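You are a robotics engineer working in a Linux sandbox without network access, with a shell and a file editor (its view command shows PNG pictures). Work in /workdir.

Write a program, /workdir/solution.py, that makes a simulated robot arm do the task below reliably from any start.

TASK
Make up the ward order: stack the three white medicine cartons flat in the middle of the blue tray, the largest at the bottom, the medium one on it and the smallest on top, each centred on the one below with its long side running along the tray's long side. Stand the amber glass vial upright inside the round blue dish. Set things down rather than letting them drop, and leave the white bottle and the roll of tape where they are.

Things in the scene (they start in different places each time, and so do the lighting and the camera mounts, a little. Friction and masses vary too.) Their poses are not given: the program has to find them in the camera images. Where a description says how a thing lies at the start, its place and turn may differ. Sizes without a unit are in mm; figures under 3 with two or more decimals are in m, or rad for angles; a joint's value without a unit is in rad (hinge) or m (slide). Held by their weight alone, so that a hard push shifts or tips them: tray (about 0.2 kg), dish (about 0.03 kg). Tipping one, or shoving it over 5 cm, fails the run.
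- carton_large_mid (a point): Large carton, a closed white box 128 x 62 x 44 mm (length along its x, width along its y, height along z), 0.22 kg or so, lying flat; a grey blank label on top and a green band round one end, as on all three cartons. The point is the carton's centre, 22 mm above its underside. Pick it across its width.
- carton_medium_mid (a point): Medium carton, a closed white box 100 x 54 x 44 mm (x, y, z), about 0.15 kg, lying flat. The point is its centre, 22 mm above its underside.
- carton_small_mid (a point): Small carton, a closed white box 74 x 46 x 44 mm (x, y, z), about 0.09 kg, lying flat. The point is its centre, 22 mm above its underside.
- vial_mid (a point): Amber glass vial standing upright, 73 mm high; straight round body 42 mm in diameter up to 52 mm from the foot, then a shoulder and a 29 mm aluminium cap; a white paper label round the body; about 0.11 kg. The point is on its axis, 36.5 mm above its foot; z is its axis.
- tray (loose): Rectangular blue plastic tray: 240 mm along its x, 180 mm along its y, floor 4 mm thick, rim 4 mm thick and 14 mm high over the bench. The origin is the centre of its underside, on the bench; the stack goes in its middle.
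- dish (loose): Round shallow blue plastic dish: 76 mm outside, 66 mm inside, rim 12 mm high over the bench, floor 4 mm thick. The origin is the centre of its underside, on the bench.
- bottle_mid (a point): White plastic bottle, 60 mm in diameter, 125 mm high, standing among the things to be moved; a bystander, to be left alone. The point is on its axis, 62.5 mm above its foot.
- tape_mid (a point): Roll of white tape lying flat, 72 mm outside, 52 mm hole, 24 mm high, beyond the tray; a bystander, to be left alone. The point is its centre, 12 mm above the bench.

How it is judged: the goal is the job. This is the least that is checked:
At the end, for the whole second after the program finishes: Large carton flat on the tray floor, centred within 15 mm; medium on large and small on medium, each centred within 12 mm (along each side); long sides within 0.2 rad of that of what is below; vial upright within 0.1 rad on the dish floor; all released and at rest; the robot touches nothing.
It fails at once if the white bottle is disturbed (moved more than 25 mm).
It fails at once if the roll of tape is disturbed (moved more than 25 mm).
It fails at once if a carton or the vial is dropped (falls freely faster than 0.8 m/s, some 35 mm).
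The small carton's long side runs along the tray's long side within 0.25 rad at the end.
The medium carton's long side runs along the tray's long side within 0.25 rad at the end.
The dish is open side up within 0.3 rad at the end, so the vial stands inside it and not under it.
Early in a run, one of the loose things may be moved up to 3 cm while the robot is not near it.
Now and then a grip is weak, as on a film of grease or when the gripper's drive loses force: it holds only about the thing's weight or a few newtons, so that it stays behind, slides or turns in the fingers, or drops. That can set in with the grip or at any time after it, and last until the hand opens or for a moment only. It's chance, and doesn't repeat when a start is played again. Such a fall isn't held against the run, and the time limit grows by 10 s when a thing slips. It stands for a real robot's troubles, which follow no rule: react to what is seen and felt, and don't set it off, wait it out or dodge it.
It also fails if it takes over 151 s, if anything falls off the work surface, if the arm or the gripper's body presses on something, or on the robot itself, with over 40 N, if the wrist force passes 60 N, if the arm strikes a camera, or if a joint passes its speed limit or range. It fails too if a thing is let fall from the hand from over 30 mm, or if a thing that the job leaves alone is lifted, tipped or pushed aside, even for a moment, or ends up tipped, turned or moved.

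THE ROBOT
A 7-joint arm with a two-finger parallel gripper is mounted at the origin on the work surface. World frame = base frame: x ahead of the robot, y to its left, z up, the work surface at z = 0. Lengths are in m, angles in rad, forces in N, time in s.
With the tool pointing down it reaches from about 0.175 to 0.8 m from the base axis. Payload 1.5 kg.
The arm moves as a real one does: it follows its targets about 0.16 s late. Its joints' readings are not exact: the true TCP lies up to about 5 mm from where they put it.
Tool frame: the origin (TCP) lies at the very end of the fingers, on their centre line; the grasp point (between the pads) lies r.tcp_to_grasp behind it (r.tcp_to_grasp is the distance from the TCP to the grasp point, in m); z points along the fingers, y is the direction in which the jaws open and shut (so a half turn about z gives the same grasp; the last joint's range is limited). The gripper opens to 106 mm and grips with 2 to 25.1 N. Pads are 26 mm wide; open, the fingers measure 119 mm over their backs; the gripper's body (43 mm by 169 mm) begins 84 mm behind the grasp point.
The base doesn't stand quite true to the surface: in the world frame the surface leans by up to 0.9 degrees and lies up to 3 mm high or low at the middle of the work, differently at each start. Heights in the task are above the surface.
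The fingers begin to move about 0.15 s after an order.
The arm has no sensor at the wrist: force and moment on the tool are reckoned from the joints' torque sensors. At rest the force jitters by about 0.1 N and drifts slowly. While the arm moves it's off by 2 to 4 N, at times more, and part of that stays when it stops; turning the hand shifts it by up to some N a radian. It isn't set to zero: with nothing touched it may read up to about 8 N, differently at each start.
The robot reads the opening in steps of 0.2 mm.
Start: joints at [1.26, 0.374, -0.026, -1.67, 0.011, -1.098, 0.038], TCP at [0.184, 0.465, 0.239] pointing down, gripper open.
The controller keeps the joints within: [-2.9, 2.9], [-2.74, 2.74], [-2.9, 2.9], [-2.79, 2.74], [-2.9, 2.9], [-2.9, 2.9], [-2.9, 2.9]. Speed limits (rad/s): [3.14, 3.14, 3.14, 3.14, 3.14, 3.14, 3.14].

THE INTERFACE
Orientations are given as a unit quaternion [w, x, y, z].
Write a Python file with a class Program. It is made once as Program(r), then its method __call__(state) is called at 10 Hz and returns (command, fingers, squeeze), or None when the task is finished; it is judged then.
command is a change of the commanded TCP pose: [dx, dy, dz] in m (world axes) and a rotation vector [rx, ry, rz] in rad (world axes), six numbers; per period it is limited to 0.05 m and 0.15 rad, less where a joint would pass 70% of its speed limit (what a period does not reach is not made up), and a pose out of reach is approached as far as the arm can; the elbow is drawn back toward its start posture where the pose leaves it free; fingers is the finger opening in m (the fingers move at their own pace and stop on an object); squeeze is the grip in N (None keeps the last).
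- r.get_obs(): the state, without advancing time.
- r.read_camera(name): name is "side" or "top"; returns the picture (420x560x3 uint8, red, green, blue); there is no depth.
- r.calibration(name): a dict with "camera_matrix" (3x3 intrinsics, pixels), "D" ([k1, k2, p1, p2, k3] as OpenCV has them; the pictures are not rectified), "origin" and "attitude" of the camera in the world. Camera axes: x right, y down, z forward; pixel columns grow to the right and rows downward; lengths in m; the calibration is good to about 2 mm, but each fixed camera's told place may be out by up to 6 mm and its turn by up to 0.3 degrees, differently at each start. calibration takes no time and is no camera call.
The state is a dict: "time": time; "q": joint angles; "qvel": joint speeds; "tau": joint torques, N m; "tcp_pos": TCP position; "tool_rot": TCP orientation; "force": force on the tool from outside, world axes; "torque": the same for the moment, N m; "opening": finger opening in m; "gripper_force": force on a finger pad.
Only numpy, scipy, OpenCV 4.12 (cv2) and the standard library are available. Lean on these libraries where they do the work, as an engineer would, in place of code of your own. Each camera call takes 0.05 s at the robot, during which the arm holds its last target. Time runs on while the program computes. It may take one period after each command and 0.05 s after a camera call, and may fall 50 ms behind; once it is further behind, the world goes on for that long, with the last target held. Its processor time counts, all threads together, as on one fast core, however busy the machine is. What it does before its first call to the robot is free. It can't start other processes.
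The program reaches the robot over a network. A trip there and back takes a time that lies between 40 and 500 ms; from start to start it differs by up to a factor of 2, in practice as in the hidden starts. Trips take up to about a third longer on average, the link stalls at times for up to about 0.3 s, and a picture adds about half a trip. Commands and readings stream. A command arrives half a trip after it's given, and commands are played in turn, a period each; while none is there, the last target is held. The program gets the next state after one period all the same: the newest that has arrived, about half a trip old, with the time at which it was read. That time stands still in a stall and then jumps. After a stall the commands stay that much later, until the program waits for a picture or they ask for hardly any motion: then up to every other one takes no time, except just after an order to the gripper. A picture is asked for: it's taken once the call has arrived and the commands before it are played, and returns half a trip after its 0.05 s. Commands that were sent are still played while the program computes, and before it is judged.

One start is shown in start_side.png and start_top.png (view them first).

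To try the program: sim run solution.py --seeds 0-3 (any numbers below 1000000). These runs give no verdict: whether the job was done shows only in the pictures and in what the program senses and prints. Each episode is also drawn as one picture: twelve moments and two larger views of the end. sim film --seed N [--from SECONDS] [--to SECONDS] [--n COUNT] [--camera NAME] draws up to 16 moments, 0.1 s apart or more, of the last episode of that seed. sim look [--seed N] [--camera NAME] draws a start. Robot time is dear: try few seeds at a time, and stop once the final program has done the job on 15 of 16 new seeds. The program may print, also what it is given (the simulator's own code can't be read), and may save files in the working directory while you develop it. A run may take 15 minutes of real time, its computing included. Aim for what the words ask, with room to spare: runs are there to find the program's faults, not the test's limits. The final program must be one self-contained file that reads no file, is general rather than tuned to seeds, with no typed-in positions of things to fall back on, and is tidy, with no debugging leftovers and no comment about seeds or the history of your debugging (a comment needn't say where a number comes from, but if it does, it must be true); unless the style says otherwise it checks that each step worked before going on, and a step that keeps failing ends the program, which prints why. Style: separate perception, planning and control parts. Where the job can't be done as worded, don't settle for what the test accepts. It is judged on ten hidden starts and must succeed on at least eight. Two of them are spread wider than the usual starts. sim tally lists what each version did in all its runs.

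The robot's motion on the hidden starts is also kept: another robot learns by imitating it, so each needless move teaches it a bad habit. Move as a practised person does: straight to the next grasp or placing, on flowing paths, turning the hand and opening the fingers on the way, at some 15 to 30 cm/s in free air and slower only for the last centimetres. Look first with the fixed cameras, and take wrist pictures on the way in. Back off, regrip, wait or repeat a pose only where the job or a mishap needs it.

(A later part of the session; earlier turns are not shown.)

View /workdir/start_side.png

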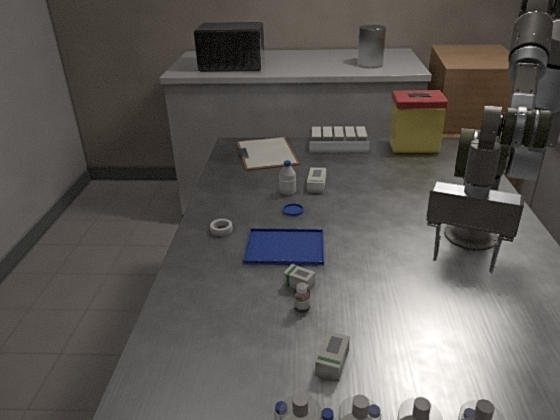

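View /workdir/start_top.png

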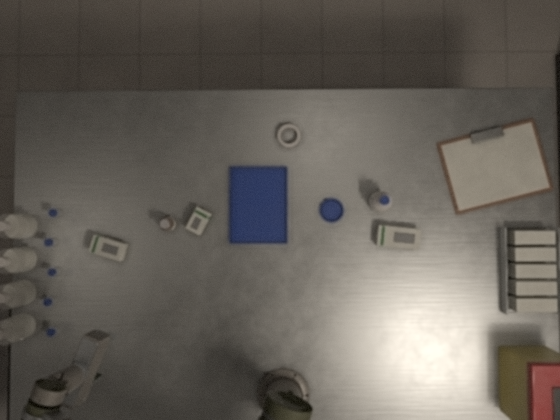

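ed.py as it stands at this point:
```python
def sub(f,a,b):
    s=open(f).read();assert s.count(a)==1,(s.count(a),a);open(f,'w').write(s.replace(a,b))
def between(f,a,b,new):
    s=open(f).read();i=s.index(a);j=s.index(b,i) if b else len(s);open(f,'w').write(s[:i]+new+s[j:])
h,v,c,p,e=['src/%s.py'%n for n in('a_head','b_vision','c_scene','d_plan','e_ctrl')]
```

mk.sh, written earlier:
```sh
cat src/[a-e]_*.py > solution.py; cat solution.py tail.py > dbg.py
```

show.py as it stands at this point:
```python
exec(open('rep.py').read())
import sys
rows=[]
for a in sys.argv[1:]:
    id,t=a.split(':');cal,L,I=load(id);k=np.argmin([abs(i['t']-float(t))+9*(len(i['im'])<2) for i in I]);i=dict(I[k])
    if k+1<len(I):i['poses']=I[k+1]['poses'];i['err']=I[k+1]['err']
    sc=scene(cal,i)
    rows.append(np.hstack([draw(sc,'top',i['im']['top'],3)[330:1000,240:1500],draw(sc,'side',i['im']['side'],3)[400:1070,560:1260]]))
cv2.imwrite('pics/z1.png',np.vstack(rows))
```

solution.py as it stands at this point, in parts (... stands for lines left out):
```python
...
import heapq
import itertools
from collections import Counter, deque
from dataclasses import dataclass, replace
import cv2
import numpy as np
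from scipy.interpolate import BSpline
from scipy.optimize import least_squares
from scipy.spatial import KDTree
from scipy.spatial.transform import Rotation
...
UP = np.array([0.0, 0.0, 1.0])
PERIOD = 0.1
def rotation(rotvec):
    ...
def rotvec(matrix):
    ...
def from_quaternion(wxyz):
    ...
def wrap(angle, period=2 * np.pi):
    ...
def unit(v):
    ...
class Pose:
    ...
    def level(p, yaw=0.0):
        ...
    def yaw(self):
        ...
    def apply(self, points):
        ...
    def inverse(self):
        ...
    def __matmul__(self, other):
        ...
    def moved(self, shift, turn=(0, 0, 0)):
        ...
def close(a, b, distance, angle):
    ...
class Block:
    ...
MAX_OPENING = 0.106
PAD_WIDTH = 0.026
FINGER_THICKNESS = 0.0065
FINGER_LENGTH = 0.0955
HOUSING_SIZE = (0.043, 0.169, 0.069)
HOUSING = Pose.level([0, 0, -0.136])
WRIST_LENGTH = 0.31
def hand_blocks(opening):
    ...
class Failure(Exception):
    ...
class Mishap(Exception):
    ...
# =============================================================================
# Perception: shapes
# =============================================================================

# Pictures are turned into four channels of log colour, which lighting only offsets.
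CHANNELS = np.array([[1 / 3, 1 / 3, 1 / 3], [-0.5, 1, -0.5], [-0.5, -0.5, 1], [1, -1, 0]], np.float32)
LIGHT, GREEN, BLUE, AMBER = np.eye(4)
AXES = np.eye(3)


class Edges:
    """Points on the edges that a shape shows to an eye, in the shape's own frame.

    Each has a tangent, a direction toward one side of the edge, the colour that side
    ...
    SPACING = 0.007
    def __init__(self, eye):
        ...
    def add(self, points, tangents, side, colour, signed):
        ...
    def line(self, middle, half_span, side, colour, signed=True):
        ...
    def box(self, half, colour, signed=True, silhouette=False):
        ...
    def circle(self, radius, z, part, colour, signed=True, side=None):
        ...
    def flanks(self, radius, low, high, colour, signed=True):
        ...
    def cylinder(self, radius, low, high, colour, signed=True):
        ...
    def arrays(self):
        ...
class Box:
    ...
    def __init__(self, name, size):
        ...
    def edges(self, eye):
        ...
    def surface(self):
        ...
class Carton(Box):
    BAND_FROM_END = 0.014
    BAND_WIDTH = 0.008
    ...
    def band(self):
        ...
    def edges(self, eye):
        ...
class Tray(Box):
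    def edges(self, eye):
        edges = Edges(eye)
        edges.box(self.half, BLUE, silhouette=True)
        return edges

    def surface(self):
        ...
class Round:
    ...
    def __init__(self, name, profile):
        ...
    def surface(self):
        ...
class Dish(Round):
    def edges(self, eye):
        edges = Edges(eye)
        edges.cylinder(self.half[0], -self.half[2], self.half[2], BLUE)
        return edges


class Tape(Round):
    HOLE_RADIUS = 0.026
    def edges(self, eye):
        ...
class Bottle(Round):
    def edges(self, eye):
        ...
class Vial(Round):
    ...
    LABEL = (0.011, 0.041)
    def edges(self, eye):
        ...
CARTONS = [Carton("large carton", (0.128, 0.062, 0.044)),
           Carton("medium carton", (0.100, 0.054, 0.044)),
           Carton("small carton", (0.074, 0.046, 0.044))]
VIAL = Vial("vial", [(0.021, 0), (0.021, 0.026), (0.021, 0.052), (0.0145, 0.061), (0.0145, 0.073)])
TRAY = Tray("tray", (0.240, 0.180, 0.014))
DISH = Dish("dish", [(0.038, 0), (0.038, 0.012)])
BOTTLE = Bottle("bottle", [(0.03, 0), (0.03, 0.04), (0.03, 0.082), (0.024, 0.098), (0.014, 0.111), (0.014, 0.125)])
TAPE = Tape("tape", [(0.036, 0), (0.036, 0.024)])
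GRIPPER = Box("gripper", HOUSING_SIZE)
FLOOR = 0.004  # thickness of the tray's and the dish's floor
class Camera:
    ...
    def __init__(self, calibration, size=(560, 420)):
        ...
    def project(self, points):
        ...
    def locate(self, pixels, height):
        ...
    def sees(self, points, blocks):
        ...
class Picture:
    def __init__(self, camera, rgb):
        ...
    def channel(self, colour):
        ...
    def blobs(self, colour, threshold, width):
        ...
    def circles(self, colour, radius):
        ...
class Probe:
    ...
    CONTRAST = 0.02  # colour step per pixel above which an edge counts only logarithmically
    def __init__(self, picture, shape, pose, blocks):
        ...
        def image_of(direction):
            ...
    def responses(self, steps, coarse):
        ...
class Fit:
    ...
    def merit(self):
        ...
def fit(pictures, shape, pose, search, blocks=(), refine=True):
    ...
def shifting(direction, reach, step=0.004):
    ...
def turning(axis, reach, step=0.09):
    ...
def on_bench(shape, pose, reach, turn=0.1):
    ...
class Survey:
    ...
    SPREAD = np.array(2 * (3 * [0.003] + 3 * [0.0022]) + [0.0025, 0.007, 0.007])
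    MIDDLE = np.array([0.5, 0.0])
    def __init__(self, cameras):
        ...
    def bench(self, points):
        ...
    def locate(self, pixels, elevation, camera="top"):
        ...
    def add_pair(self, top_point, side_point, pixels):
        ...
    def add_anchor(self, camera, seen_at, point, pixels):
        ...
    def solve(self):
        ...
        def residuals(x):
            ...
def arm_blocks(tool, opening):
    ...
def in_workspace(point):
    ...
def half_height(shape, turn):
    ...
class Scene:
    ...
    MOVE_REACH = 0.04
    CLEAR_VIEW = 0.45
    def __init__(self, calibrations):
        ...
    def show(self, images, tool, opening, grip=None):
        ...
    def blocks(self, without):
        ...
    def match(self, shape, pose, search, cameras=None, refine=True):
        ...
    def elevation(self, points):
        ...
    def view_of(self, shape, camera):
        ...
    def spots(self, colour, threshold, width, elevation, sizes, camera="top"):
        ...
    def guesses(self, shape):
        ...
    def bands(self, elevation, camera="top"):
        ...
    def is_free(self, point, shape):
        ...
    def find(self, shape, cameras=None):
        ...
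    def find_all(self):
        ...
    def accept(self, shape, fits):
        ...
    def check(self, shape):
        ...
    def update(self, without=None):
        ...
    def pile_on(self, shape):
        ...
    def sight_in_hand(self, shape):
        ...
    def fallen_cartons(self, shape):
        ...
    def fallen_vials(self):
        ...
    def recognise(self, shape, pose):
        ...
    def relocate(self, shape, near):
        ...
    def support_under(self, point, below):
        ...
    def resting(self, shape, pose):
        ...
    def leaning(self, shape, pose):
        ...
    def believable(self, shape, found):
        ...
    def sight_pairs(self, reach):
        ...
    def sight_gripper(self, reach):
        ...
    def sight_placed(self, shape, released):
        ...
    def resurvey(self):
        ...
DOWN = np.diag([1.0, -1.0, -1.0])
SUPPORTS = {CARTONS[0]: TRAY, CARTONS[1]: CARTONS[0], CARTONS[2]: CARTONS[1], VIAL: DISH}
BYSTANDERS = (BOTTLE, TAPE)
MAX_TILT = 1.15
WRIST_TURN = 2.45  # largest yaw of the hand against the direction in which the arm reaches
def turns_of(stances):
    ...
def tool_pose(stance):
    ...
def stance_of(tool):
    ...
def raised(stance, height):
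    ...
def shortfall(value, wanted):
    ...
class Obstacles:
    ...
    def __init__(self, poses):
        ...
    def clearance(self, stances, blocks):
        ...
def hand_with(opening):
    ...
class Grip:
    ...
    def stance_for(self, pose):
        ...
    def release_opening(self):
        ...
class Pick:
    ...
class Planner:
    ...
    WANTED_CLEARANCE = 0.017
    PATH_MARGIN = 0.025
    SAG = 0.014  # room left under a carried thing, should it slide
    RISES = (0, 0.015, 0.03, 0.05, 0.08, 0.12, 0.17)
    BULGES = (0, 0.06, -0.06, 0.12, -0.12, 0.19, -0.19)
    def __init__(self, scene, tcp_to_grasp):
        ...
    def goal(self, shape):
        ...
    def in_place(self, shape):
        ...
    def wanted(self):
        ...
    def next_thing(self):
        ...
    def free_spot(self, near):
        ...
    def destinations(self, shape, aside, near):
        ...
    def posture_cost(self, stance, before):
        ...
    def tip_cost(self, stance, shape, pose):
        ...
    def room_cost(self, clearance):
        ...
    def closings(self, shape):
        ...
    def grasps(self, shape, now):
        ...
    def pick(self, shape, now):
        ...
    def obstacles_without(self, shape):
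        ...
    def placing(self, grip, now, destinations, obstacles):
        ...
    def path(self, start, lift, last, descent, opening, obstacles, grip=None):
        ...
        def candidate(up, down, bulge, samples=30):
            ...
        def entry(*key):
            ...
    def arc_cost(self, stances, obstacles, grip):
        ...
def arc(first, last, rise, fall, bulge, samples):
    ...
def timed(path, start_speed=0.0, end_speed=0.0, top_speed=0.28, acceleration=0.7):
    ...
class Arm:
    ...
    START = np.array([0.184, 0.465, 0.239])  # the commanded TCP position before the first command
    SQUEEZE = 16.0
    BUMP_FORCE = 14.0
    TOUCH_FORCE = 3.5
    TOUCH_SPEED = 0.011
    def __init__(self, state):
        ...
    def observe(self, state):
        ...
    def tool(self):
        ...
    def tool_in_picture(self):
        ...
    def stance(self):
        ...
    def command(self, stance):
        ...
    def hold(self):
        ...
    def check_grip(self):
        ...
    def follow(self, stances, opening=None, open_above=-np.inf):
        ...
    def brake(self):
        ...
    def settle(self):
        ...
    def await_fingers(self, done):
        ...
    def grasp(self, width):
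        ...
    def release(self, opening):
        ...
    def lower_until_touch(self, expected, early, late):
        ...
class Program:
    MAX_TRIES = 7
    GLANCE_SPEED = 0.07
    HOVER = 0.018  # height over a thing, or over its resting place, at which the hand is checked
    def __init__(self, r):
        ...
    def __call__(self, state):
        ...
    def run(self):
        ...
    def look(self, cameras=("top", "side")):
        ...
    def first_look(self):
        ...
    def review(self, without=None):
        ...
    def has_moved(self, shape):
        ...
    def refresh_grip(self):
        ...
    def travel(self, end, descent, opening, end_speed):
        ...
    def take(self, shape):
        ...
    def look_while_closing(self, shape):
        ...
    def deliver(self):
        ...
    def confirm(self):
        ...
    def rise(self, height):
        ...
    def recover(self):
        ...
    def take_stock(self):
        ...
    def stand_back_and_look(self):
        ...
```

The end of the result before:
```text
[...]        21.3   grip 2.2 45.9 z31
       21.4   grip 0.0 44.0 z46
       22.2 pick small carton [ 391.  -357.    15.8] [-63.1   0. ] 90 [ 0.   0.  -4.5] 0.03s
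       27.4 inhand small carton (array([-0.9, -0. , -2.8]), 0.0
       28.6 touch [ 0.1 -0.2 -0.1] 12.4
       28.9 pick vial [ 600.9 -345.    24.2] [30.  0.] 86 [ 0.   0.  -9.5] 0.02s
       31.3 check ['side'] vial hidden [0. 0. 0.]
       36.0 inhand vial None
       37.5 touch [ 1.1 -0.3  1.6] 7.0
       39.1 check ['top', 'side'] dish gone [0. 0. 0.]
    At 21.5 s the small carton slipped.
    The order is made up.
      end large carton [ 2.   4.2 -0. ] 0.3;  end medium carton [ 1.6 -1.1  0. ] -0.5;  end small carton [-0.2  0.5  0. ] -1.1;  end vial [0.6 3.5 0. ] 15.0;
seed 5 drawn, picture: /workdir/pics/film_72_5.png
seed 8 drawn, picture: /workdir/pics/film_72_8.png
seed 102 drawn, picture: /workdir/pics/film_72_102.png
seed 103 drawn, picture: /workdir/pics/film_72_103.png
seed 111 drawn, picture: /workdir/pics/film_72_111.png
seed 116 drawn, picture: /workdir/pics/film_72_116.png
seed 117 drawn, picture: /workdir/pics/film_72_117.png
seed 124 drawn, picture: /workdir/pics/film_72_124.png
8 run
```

```bash
cd /workdir; cat > lg.py <<'E'
import pickle,sys,numpy as np
np.set_printoptions(precision=1,suppress=True,linewidth=200)
for a in sys.argv[1:]:
  id,t0,t1=a.split(':');cal,L,I=pickle.load(open(f'runs/{id}.pkl','rb'));print(a,[round(i['t'],2) for i in I if float(t0)<i['t']<float(t1)])
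  for st,c,o in L:
    if float(t0)<st['time']<float(t1):print('%.2f'%st['time'],c*[1e3,1e3,1e3,57.3,57.3],(st['tcp_pos']-c[:3])*1e3,st['force'],'%.1f %.1f %.0f'%(st['opening']*1e3,st['gripper_force'],o*1e3),np.degrees(st['q']).round().astype(int))
E
python3 lg.py 40881:10.6:15.2 61450:6.2:7.3 83269:28.8:30.4 75551:8.2:9.5; sim film --seed 117 --from 10.5 --to 21 --n 12
```

```text
40881:10.6:15.2 [10.86, 11.77, 14.18]
10.70 [ 572.6 -361.9   55.1    8.6   22.9] [ 2.5  1.7 42.2] [-5.9 -0.8 -0.4] 80.1 0.0 80 [-27  62   7 -47 -18 -91 -28]
10.97 [ 572.6 -361.9   43.2    8.6   22.9] [ 0.5  0.8 21.5] [-6.   0.  -0.8] 80.1 0.0 80 [-27  64   7 -49 -18 -88 -28]
11.07 [ 572.6 -361.9   33.8    8.6   22.9] [ 1.7 -0.7 29.5] [-6.7 -0.1  0.3] 80.1 0.0 80 [-27  64   7 -49 -18 -88 -28]
11.15 [ 572.6 -361.9   28.1    8.6   22.9] [ 1.5 -0.8 29. ] [-6.9  0.  -0.4] 80.1 0.0 80 [-27  64   7 -49 -18 -87 -28]
11.26 [ 572.6 -361.9   26.2    8.6   22.9] [ 0.7 -0.1 18.8] [-6.9  0.6 -0.6] 80.1 0.0 80 [-27  65   7 -49 -18 -86 -27]
11.37 [ 572.6 -361.9   26.2    8.6   22.9] [0.2 0.1 8.4] [-7.4 -0.8 -2.1] 80.1 0.0 0 [-27  66   7 -49 -18 -86 -27]
11.47 [ 572.6 -361.9   29.8    8.6   22.9] [ 0.1 -0.1 -1. ] [-7.1 -0.6 -1.2] 80.1 0.0 0 [-27  66   7 -49 -18 -85 -27]
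11.94 [ 572.6 -361.9   39.9    8.6   22.9] [  0.7  -0.9 -13.6] [-6.5 -0.2 -0.6] 54.6 15.7 0 [-27  66   7 -49 -18 -85 -27]
12.04 [ 572.6 -361.9   56.9    8.6   22.9] [  0.7  -0.9 -30.6] [-6.1 -0.3 -1. ] 54.6 15.7 0 [-27  66   7 -49 -18 -85 -27]
12.12 [ 573.1 -361.7   80.7    8.6   22.9] [ -1.4   0.5 -53.5] [-7.  -0.2 -3.7] 54.6 15.7 0 [-27  66   7 -49 -18 -85 -27]
12.23 [ 577.7 -360.   103.1    8.4   22.9] [ -6.6  -1.  -66.3] [-6.4 -0.9 -3.2] 54.6 15.7 0 [-27  66   7 -49 -18 -86 -27]
12.33 [ 586.5 -356.5  118.5    8.    22.9] [-15.   -5.6 -64.7] [-7.  -0.6 -2.5] 54.6 15.7 0 [-27  65   7 -49 -18 -87 -28]
12.44 [ 599.7 -350.6  128.9    7.4   22.9] [-26.2 -12.6 -50.7] [-6.4 -0.  -2.1] 54.6 15.7 0 [-27  63   7 -48 -18 -90 -28]
12.53 [ 618.5 -340.6  135.     6.4   22.9] [-41.3 -21.3 -37.6] [-7.3 -0.9 -1.5] 54.6 15.7 0 [-27  63   7 -46 -18 -92 -28]
12.64 [ 640.8 -325.7  137.1    5.1   22.9] [-54.6 -33.  -20.9] [-7.9 -0.5 -2. ] 54.6 15.7 0 [-27  63   8 -42 -18 -95 -28]
12.73 [ 660.6 -307.3  138.1    3.8   22.9] [-62.6 -47.   -9.3] [-8.  -0.6 -2.1] 54.6 15.7 0 [-26  64   9 -38 -19 -99 -28]
12.84 [ 676.8 -285.7  139.     2.3   22.9] [-58.8 -59.6  -1.3] [-8.6  0.7 -2.8] 54.6 15.7 0 [ -25   67   11  -30  -21 -104  -27]
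12.85 [ 689.  -261.6  140.     0.9   22.9] [-69.1 -82.8  -1.7] [-7.6  0.5 -2.3] 54.6 15.7 0 [ -25   67   11  -29  -21 -105  -27]
12.85 [ 696.9 -235.8  141.    -0.6   22.9] [ -77.  -108.6   -2.7] [-7.6  0.5 -2.3] 54.6 15.7 0 [ -25   67   11  -29  -21 -105  -27]
13.13 [ 700.1 -209.   141.8   -2.    22.9] [ -52.1 -109.2   -7.9] [-7.1  0.5 -1.8] 54.6 15.7 0 [ -24   72   26  -17  -34 -114  -24]
13.23 [ 699.3 -182.1  141.5   -3.2   22.9] [ -50.2 -136.3   -5.2] [-7.7 -0.6 -1.1] 54.6 15.7 0 [ -24   72   30  -16  -38 -115  -24]
13.34 [ 696.5 -160.4  137.6   -4.2   22.9] [ -41.5 -147.7   -4.1] [-6.9 -1.5 -2.6] 54.6 15.7 0 [ -25   72   40  -16  -47 -117  -22]
13.43 [ 693.9 -146.9  130.    -4.8   22.9] [ -31.8 -145.9    1.9] [-7.8  0.  -1.3] 54.6 15.7 0 [ -26   73   48  -16  -53 -119  -19]
13.53 [ 692.3 -140.1  119.    -5.    22.9] [ -23.  -129.6   11.9] [-7.4  0.7 -1.9] 54.6 15.7 0 [ -25   72   52  -19  -54 -119  -15]
13.62 [ 692.  -138.7  104.3   -5.1   22.9] [ -17.7 -109.    27.9] [-7.3 -0.4 -4. ] 54.6 15.7 0 [ -25   70   50  -23  -51 -117  -10]
13.72 [ 692.  -138.7   94.    -5.1   22.9] [-16.  -81.4  40.4] [-8.1 -0.2 -2. ] 54.6 15.7 0 [ -25   68   47  -29  -45 -115   -5]
13.84 [ 691.7 -138.7   91.4   -5.1   22.2] [-18.2 -56.7  39.6] [-7.3  0.6 -2. ] 54.6 15.7 0 [ -24   66   44  -34  -40 -111    0]
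14.28 [ 691.4 -138.6   88.1   -5.1   21.2] [-25.  -31.   -0.1] [-7.9  2.2 -4.1] 54.6 15.7 0 [ -23   65   38  -42  -33 -104    4]
14.38 [ 691.1 -138.6   84.7   -5.1   20.3] [-24.1 -30.5   1.1] [-7.1  1.7 -3.2] 54.6 15.7 0 [ -23   65   37  -42  -32 -103    4]
14.48 [ 690.7 -138.6   81.3   -5.1   19.3] [-24.6 -30.2   0.5] [-7.6  0.9 -3.7] 54.6 15.7 0 [ -23   65   36  -43  -31 -102    4]
14.57 [ 690.4 -138.6   77.9   -5.1   18.3] [-24.3 -30.1   1.9] [-8.2  0.8 -3.5] 54.6 15.7 0 [ -23   64   35  -45  -30 -100    4]
14.68 [ 690.1 -138.5   74.5   -5.1   17.3] [-24.2 -30.2   2.2] [-7.3  1.5 -0.7] 54.6 15.7 0 [-23  63  33 -47 -29 -97   4]
14.78 [ 690.1 -138.5   76.4   -5.1   17.3] [-23.4 -29.7  -0.5] [-6.1  2.4  4.5] 54.4 15.8 0 [-23  62  32 -48 -28 -95   4]
14.88 [ 690.1 -138.5   76.4   -5.1   17.3] [-22.8 -29.6  -1.1] [-5.4  2.8 11.4] 54.2 15.9 80 [-23  62  31 -50 -27 -93   4]
14.97 [ 690.1 -138.5   76.4   -5.1   17.3] [-22.6 -29.7  -1.3] [-5.3  3.2 12.5] 54.0 16.0 80 [-22  61  30 -51 -26 -91   4]
15.07 [ 690.1 -138.5   76.4   -5.1   17.3] [-22.5 -29.7  -1.4] [-5.3  2.2 11.7] 54.0 16.0 80 [-22  61  29 -51 -25 -91   3]
15.18 [ 690.1 -138.5   80.    -5.1   17.3] [-25.2 -30.2 -10.4] [-8.   1.  -2.2] 64.6 0.1 80 [-22  61  28 -52 -24 -90   3]
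61450:6.2:7.3 [6.98]
6.24 [ 465.7 -461.7   16.8    5.1   -0. ] [ 0.7 -0.1 22.8] [ 3.1 -1.2 -0.1] 106.0 0.0 106 [-40  52  -5 -75   5 -53 -51]
6.34 [ 465.7 -461.7   14.9    5.1   -0. ] [ 0.2  0.2 14.6] [ 3.4 -1.4 -0.3] 106.0 0.0 106 [-40  53  -5 -76   5 -52 -51]
6.44 [ 465.7 -461.7   14.9    5.1   -0. ] [0.2 0.  7.1] [ 3.5 -1.5 -0.3] 106.0 0.0 0 [-40  53  -4 -76   4 -51 -51]
6.48 [ 465.7 -461.7   18.4    5.1   -0. ] [ 0.2 -0.   1.3] [ 3.3 -1.7  0. ] 106.0 0.0 0 [-40  53  -4 -76   4 -51 -51]
7.27 [ 465.7 -461.7   28.7    5.1   -0. ] [  0.5  -0.6 -14.3] [ 2.6 -2.3  0.5] 62.3 15.8 0 [-41  54  -3 -76   3 -50 -50]
83269:28.8:30.4 [29.38]
28.88 [ 484.2 -235.6   27.6    0.    -0. ] [ 0.2  0.  16. ] [ 0.8 -3.7  0.3] 86.1 0.0 0 [-21  41  -3 -99   3 -40 -26]
28.98 [ 484.2 -235.6   27.6    0.    -0. ] [ 0.1 -0.   7.5] [ 0.4 -3.2  0.5] 86.1 0.0 0 [-21  42  -3 -99   3 -39 -26]
29.54 [ 484.2 -235.6   31.6    0.    -0. ] [ 0.7 -0.4 -4.1] [ 0.8 -4.   2.5] 41.7 16.0 0 [ -21   42   -3 -100    3  -38  -26]
29.65 [ 484.2 -235.6   41.6    0.    -0. ] [  0.7  -0.4 -14.1] [ 1.1 -3.6  2.2] 42.1 4.0 0 [ -21   42   -3 -100    3  -38  -26]
29.75 [ 484.2 -235.6   59.     0.    -0. ] [  0.5  -0.3 -31.7] [ 1.4 -3.7  1.2] 42.2 2.3 0 [ -22   42   -3 -100    3  -38  -26]
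29.85 [ 484.2 -235.6   80.8    0.    -0. ] [ -1.1   0.5 -50.8] [ 0.9 -3.8  0.2] 42.1 2.3 0 [ -22   42   -3 -100    3  -39  -26]
29.95 [ 485.9 -238.1   96.5    0.1   -0. ] [ -3.1   3.1 -58. ] [ 0.5 -4.  -1.5] 41.5 2.3 0 [ -22   41   -3 -100    3  -40  -26]
30.05 [ 489.8 -244.   104.5    0.4   -0. ] [ -6.6   9.  -51.5] [ 0.9 -3.9 -1.1] 41.5 2.3 0 [-22  40  -3 -99   3 -41 -26]
30.14 [ 491.7 -247.   108.5    0.5   -0. ] [ -7.5  11.2 -37.6] [-0.9 -3.2 -0.1] 28.9 2.2 0 [-22  38  -3 -99   3 -43 -26]
30.24 [ 492.7 -248.4  110.5    0.6   -0. ] [ -6.6  11.  -22.1] [-0.4 -3.4  0.7] 7.7 0.0 0 [-22  37  -3 -98   2 -46 -26]
30.35 [ 492.7 -248.4  110.5    0.6   -0. ] [ -3.7   6.  -10.1] [-1.1 -4.1  0.3] 0.9 0.0 0 [-22  36  -3 -96   2 -47 -26]
75551:8.2:9.5 [8.4]
8.22 [463.8 -66.8  35.1   9.8  -0. ] [ 1.6  0.3 32.5] [-2.5  4.5 -0.6] 62.0 16.0 0 [  -7   32    2 -113   -2  -36  -11]
8.51 [464.1 -66.7  31.    9.8  -0. ] [-0.5 -0.8  9.7] [-3.1  5.6  0. ] 62.0 16.0 0 [  -7   35    2 -113   -2  -32  -13]
8.61 [464.3 -66.7  28.2   9.8  -0. ] [ 0.8 -0.6 11. ] [-2.7  5.   0.8] 62.0 16.0 0 [  -7   35    2 -113   -2  -32  -13]
8.70 [464.4 -66.7  26.7   9.8  -0. ] [ 0.4 -0.4  8.9] [-2.6  5.4  0.4] 62.0 16.0 0 [  -7   35    2 -113   -2  -32  -13]
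8.81 [464.4 -66.7  25.6   9.8  -0. ] [ 0.4 -0.3  5.6] [-2.4  5.9  0.5] 62.0 16.0 0 [  -7   36    2 -113   -2  -31  -13]
8.91 [464.4 -66.7  24.5   9.8  -0. ] [-0.  -0.2  3.6] [-2.6  6.6 -0.1] 62.0 16.0 0 [  -6   36    2 -113   -2  -31  -13]
8.99 [464.4 -66.7  23.4   9.8  -0. ] [-0.2 -0.1  3.2] [-1.8  6.1  0.4] 62.0 16.0 0 [  -6   36    1 -113   -2  -31  -13]
9.09 [464.4 -66.7  26.8   9.8  -0. ] [ 0.  -0.2 -0.5] [-3.3  7.2 10.6] 62.0 16.0 0 [  -6   36    1 -113   -1  -31  -14]
9.20 [464.4 -66.7  26.8   9.8  -0. ] [ 0.  -0.2 -0.5] [-5.4  8.7 18.9] 62.0 16.0 88 [  -6   36    1 -113   -1  -31  -14]
9.31 [464.4 -66.7  26.8   9.8  -0. ] [ 0.  -0.2 -0.5] [-5.6  8.5 17.3] 62.0 16.0 88 [  -6   37    1 -113   -1  -31  -14]
9.41 [464.4 -66.7  26.8   9.8  -0. ] [ 0.  -0.2 -0.5] [-3.8  7.5 10.7] 62.0 16.0 88 [  -6   37    1 -113   -1  -31  -14]
picture: /workdir/pics/part_0_117.png
```

View /workdir/pics/part_0_117.png

```bash
cd /workdir; python3 show.py 40881:23.4 40881:52.7 23320:39.1; cp pics/z1.png pics/z2.png; cat > t9.py <<'E'
exec(open('rep.py').read())
ims=[]
for id,t in ((61450,10),(67671,8.3),(23320,7.2),(87996,22.4),(67671,18.7),(83269,15.6)):
    cal,L,I=load(id);i=min(I,key=lambda i:abs(i['t']-t));sc=scene(cal,i);s,=sc.held;q=sc.sight_in_hand(s)
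    pose=sc.tool@HOUSING;P=sc.pictures['side'];a,d=P.camera.pose.R.T[:2]
    g=fit([P],GRIPPER,pose,shifting(AXES[0],.012,.003)+shifting(UP,.015,.003),sc.arm[3:4]);print(id,(q.p-sc.held[s].p)*1e3,(g.pose.p-pose.p)*1e3,g.score,g.share,sc.survey.errors/sc.survey.SPREAD)
    im=draw(sc,'side',i['im']['side'],5,[(s,sc.held[s]),(GRIPPER,pose)]);u=(sc.cameras['side'].project(sc.tool.p)*5).astype(int);ims.append(im[u[1]-450:u[1]+150,u[0]-300:u[0]+300])
cv2.imwrite('pics/z1.png',np.vstack([np.hstack(ims[:3]),np.hstack(ims[3:])]))
E
python3 t9.py
```

View /workdir/pics/z2.png

View /workdir/pics/z1.png

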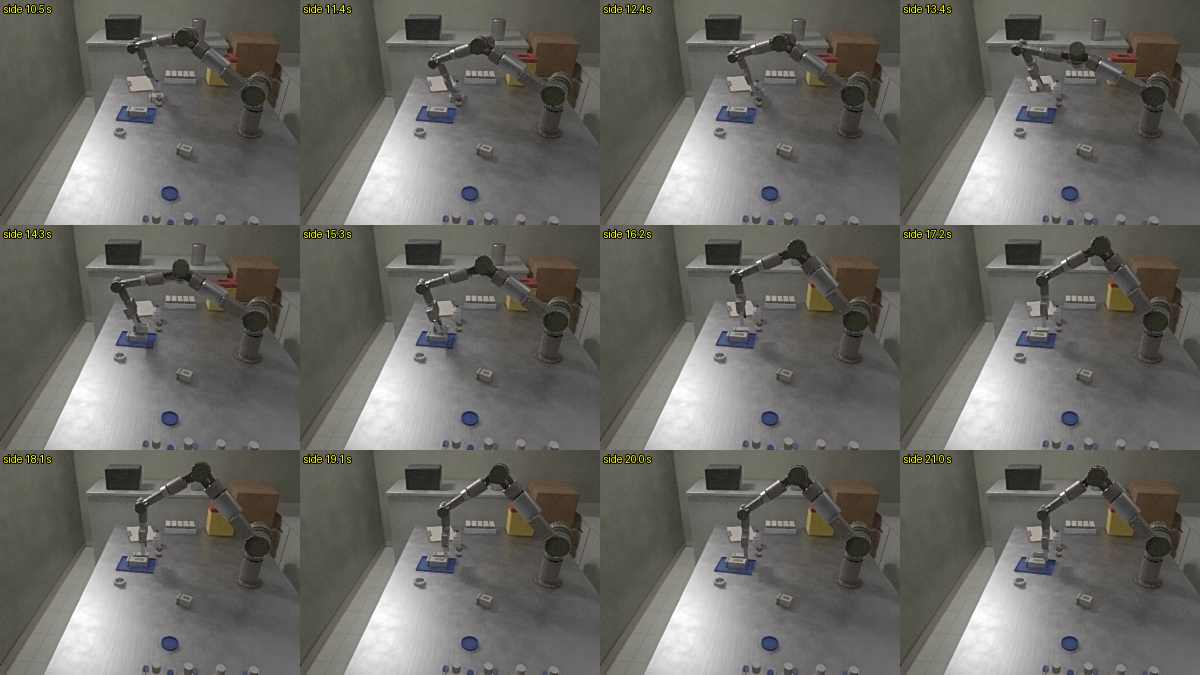

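```text
61450 [-7.   0.8 -4.3] [-5.3  0.  -3.5] 2.7022433280944824 0.6166666666666667 [-0.7 -1.  -0.2 -1.2  0.8 -0.4 -0.1  0.7 -0.6  0.5 -0.2 -0.1 -0.1  0.   1.2]
67671 [-9.7 -2.1 -6.2] [-2.6  0.  -1.6] 1.91213595867157 0.6166666666666667 [-0.1 -1.3 -0.2 -1.3  0.1  0.4  1.1 -0.5 -0.5 -0.7 -0.6 -0.3 -0.7  0.2  0.2]
23320 [-2.7 -0.4 -9.9] [-2.  0. -1.] 2.8370378017425537 0.625 [-1.6 -0.2 -0.2 -0.2  1.8  0.8  1.6 -0.3  0.6 -0.8 -1.2  0.9 -0.4 -0.9  0.5]
87996 [-4.7 -1.3  2.3] [-2.6  0.   2.7] 2.6170055866241455 0.6416666666666667 [ 1.  -1.   0.2 -1.2 -1.1 -0.1  0.9 -0.1 -0.1 -0.  -0.3 -0.   0.3  0.1  0.4]
67671 [4.2 0.9 1.3] [1.3 0.  1.5] 2.3017020225524902 0.625 [ 0.  -1.9  0.3 -2.1  0.1 -0.2  1.5 -0.8 -0.5 -0.9 -0.7 -0.7 -1.1  0.2  0. ]
83269 [3.1 0.3 3. ] [0.8 0.  1.8] 2.6055407524108887 0.6083333333333333 [ 0.3  0.8  0.9  0.9 -0.5  0.3 -0.5  0.  -0.1  0.2  0.2 -0.7  0.   0.  -0.4]
```

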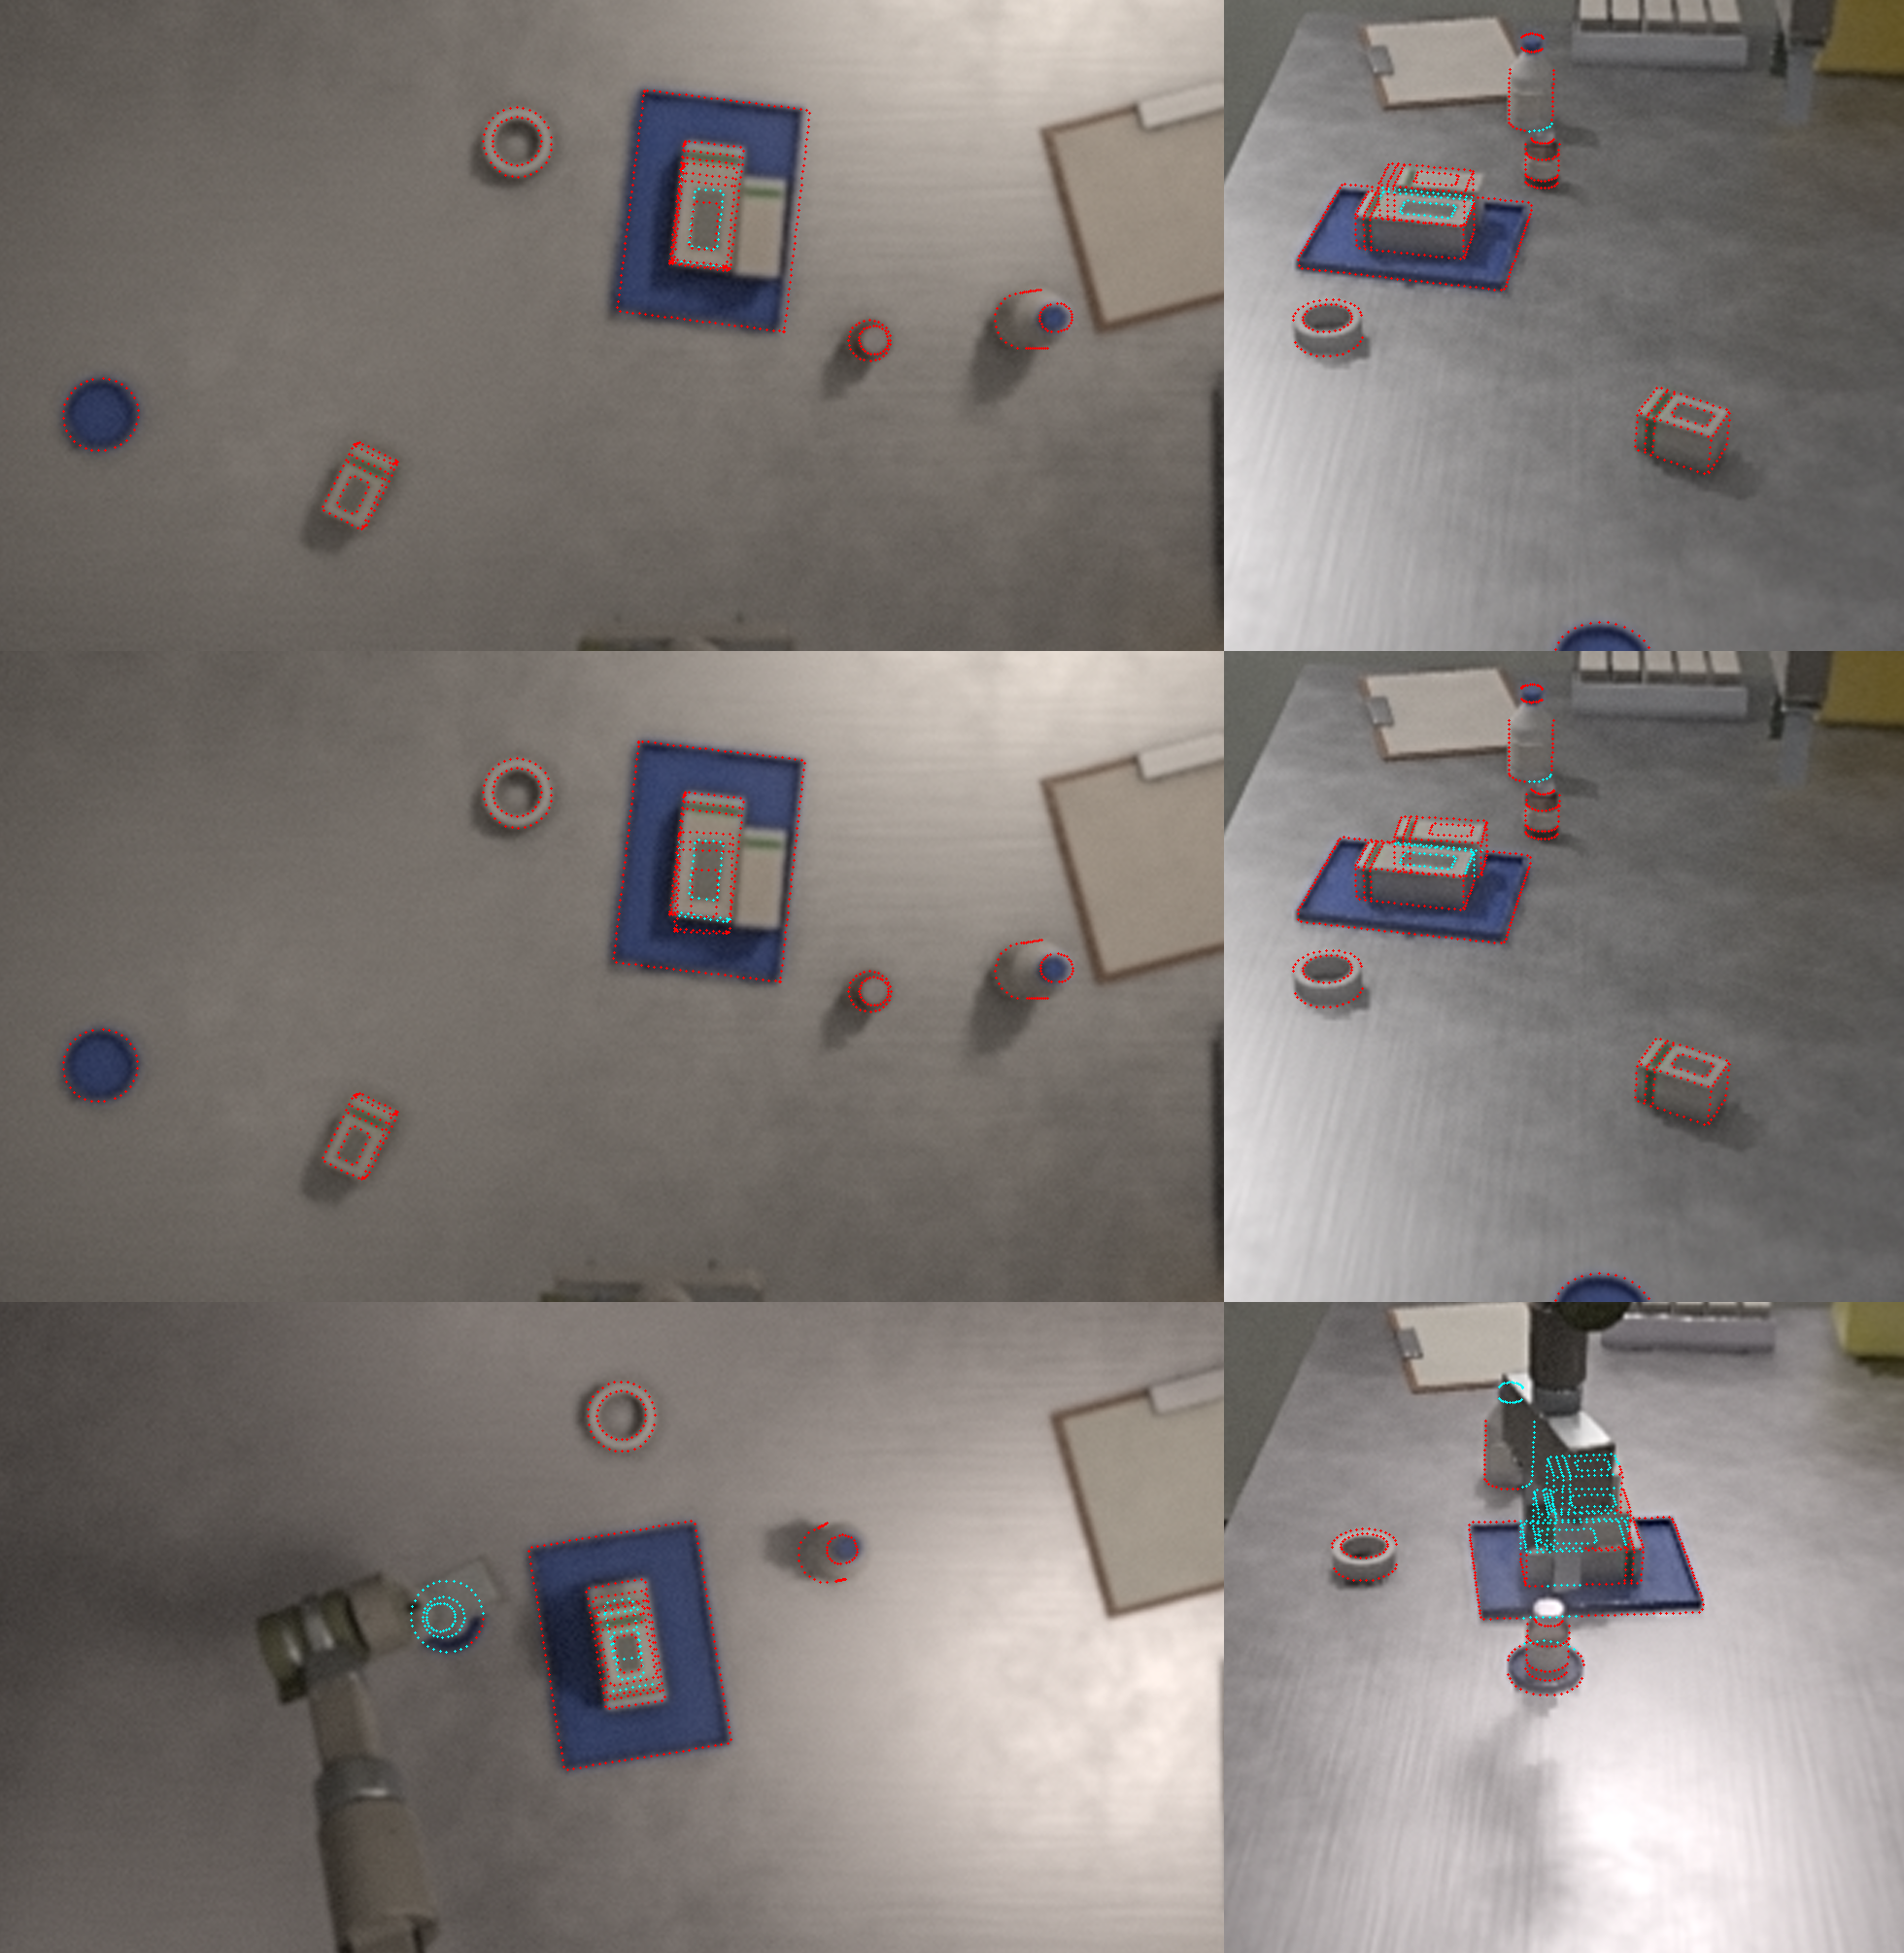

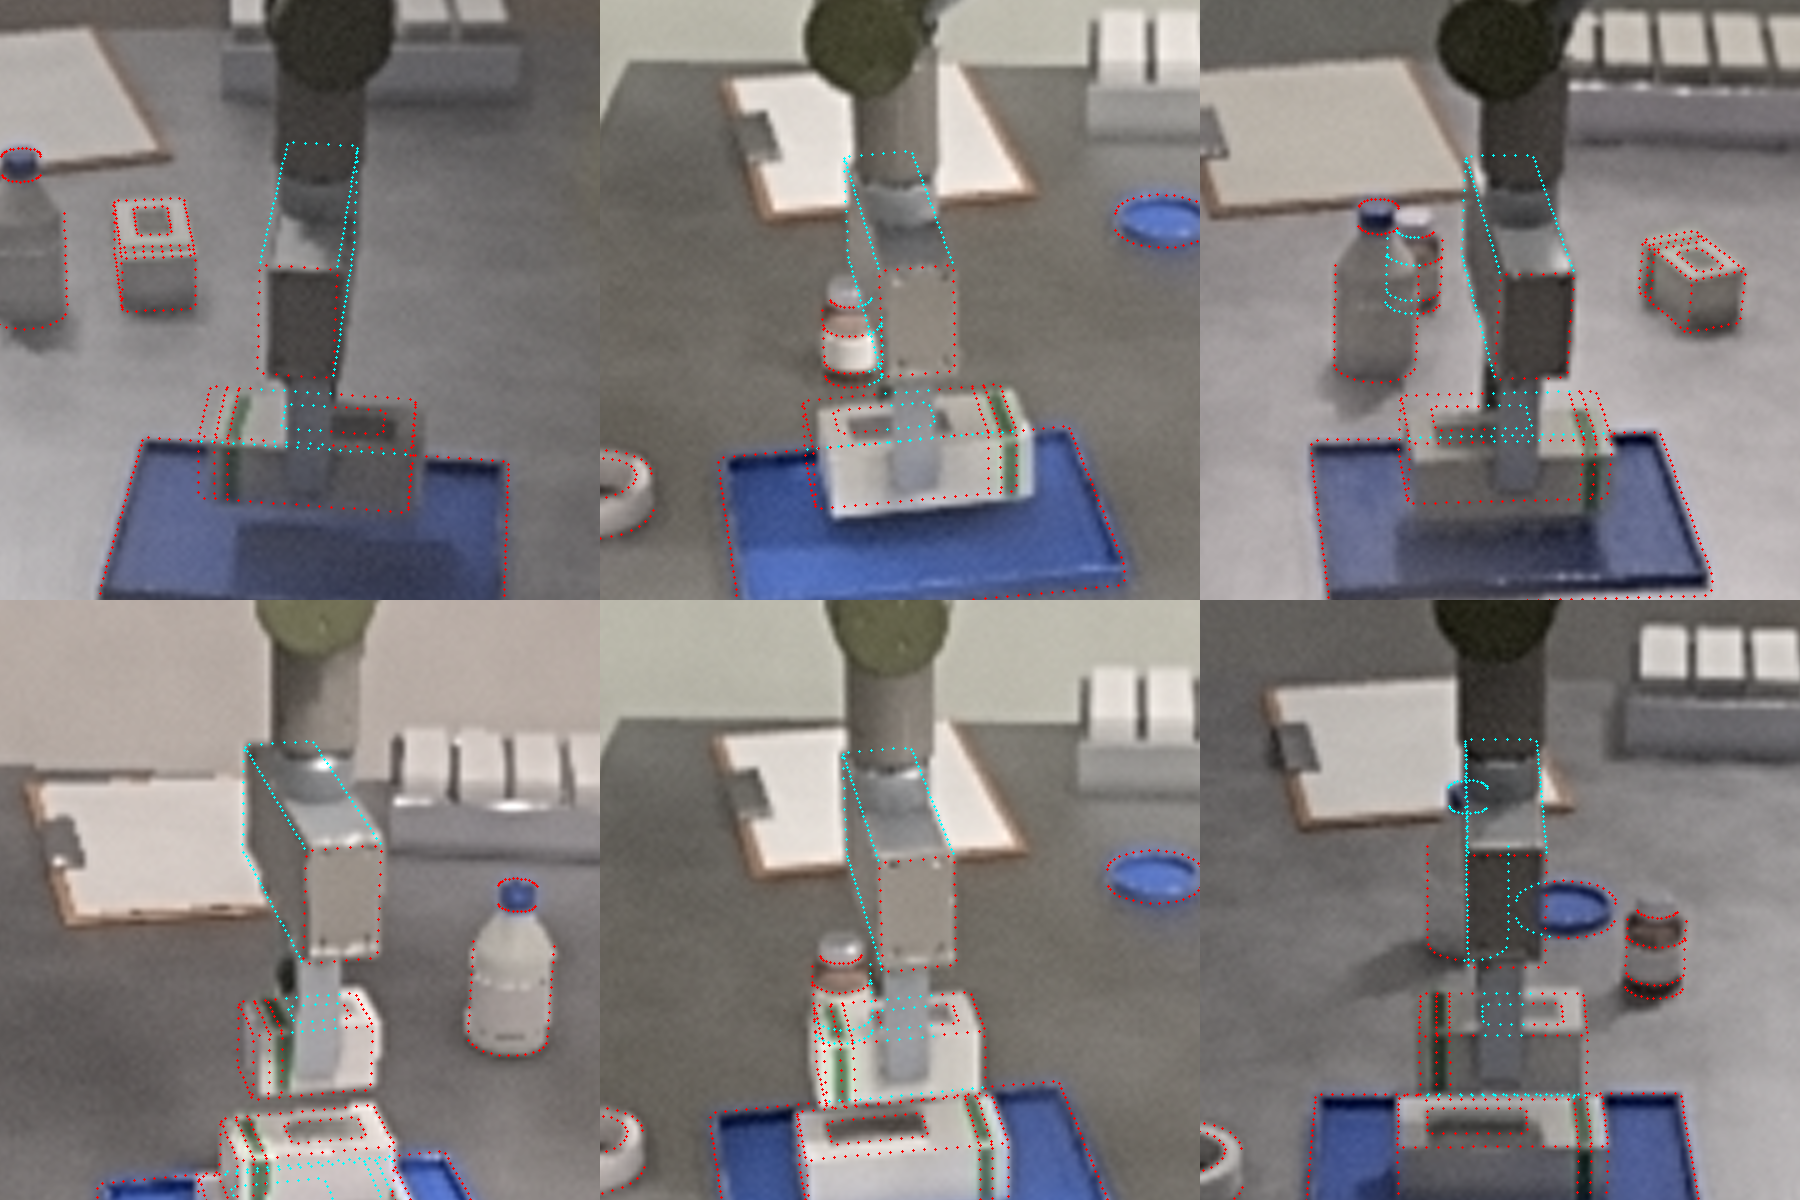

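```bash
cd /workdir; python3 - <<'E'
from ed import *
sub(v,'edges.box(self.half, BLUE, silhouette=True)','edges.box(self.half, PLASTIC, silhouette=True)')
sub(v,'-self.half[2], self.half[2], BLUE)','-self.half[2], self.half[2], PLASTIC)')
sub(v,'AXES = np.eye(3)','PLASTIC = BLUE - 0.25 * LIGHT  # in glare, blue plastic shows as dark rather than blue\nAXES = np.eye(3)')
E
sh mk.sh; cat > t10.py <<'E'
exec(open('rep.py').read())
np.set_printoptions(precision=3)
X=[];R={}
for f in glob.glob('runs/*.pkl'):
    cal,L,I=pickle.load(open(f,'rb'))
    X+=[np.r_[s['tcp_pos'],from_quaternion(s['tool_rot'])[:,2],s['q']] for s,_,_ in L[::3]]
    ref={}
    for k,i in enumerate(I[1:-1],1):
        j=dict(i);j['poses']={n:p for n,p in I[k+1]['poses'].items() if n in i['poses']};j['err']=I[k+1]['err'];sc=scene(cal,j)
        for s,p in sc.poses.items():
            if sc.pile_on(s):continue
            m=sc.match(s,p,on_bench(s,p,.004))
            if m.share>.45:
                ref[s]=max(ref.get(s,2),m.score if len(i['im'])==2 else 0);R.setdefault(s.name,[]).append((m.score/ref[s],m.score,m.share,len(i['im']),f[5:10],i['t']))
for n,r in R.items():
    print(n,len(r),np.percentile([x[0] for x in r],[1,5,20,50]));print('   ',['%.2f/%.1f sh%.1f c%d %s:%.0f'%x for x in sorted(r)[:14] if x[0]<.75])
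X=np.array(X)
def res(p):
    w=X[:,:3]-p[0]*X[:,3:6]-[0,0,p[1]];return np.linalg.norm(w,axis=1)-np.sqrt(p[2]+p[3]*np.cos(X[:,9])+p[4]*np.sin(X[:,9]))
r=least_squares(res,[.3,.25,.4,.35,0]);print(r.x,r.fun.std())
for q in(0,20,30,40,50,60,130,150):print(q,np.sqrt(r.x[2]+r.x[3]*np.cos(np.radians(q))-r.x[4]*np.sin(np.radians(q))))
E
python3 t10.py
```

```text
tray 124 [0.787 0.835 0.944 1.   ]
    []
dish 260 [0.782 0.867 0.988 1.   ]
    ['0.11/0.3 sh1.0 c2 50861:26']
bottle 248 [0.728 0.821 0.868 1.   ]
    ['0.68/1.4 sh1.0 c2 50861:51', '0.70/1.4 sh1.0 c1 50861:22', '0.72/1.9 sh1.0 c1 87996:18', '0.74/1.5 sh1.4 c2 50861:4']
large carton 85 [0.535 0.768 0.97  1.   ]
    ['0.09/0.2 sh2.0 c2 50861:10', '0.62/1.2 sh0.9 c1 61450:5', '0.70/1.4 sh0.8 c1 75551:4', '0.75/2.2 sh1.0 c1 75551:17']
medium carton 165 [0.456 0.656 0.877 0.993]
    ['0.12/0.2 sh1.4 c2 50861:26', '0.44/0.9 sh1.0 c1 40881:18', '0.47/1.0 sh1.0 c1 40881:17', '0.52/1.1 sh0.8 c1 40881:26', '0.56/1.1 sh1.0 c1 75800:5', '0.63/1.3 sh0.8 c2 40881:26', '0.63/1.5 sh0.9 c2 15344:50', '0.64/1.4 sh1.6 c2 40881:18', '0.65/1.4 sh1.2 c2 40881:20', '0.69/1.5 sh1.0 c1 40881:19', '0.69/1.5 sh2.0 c2 40881:39', '0.70/1.5 sh2.0 c2 40881:53', '0.70/1.5 sh2.0 c2 40881:46', '0.70/1.5 sh0.8 c2 40881:49']
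small carton 218 [0.759 0.835 0.918 0.992]
    ['0.18/0.5 sh2.0 c2 50861:45', '0.73/1.8 sh2.0 c2 27247:59']
vial 212 [0.617 0.741 0.836 0.988]
    ['0.01/0.0 sh2.0 c2 50861:61', '0.60/1.7 sh1.0 c1 87996:18', '0.61/1.4 sh1.3 c2 50861:42', '0.71/1.7 sh1.0 c1 50861:22', '0.71/1.4 sh0.9 c1 75551:21', '0.72/1.4 sh2.0 c2 61450:17', '0.73/1.5 sh2.0 c2 61450:7', '0.73/1.5 sh2.0 c2 61450:37', '0.73/1.5 sh2.0 c2 61450:5', '0.74/1.5 sh1.0 c1 27247:33', '0.74/1.5 sh1.0 c2 23320:39', '0.74/1.5 sh1.0 c1 27247:45', '0.75/1.5 sh2.0 c2 61450:25']
tape 274 [0.92  0.94  0.975 0.998]
    []
[0.312 0.286 0.374 0.374 0.017] 0.008860458675896866
0 0.8648223635507037
20 0.8481654972495205
30 0.8300960684160595
40 0.805698825869971
50 0.7751584790347059
60 0.738706066637663
130 0.3460016730750442
150 0.20199780351427854
```

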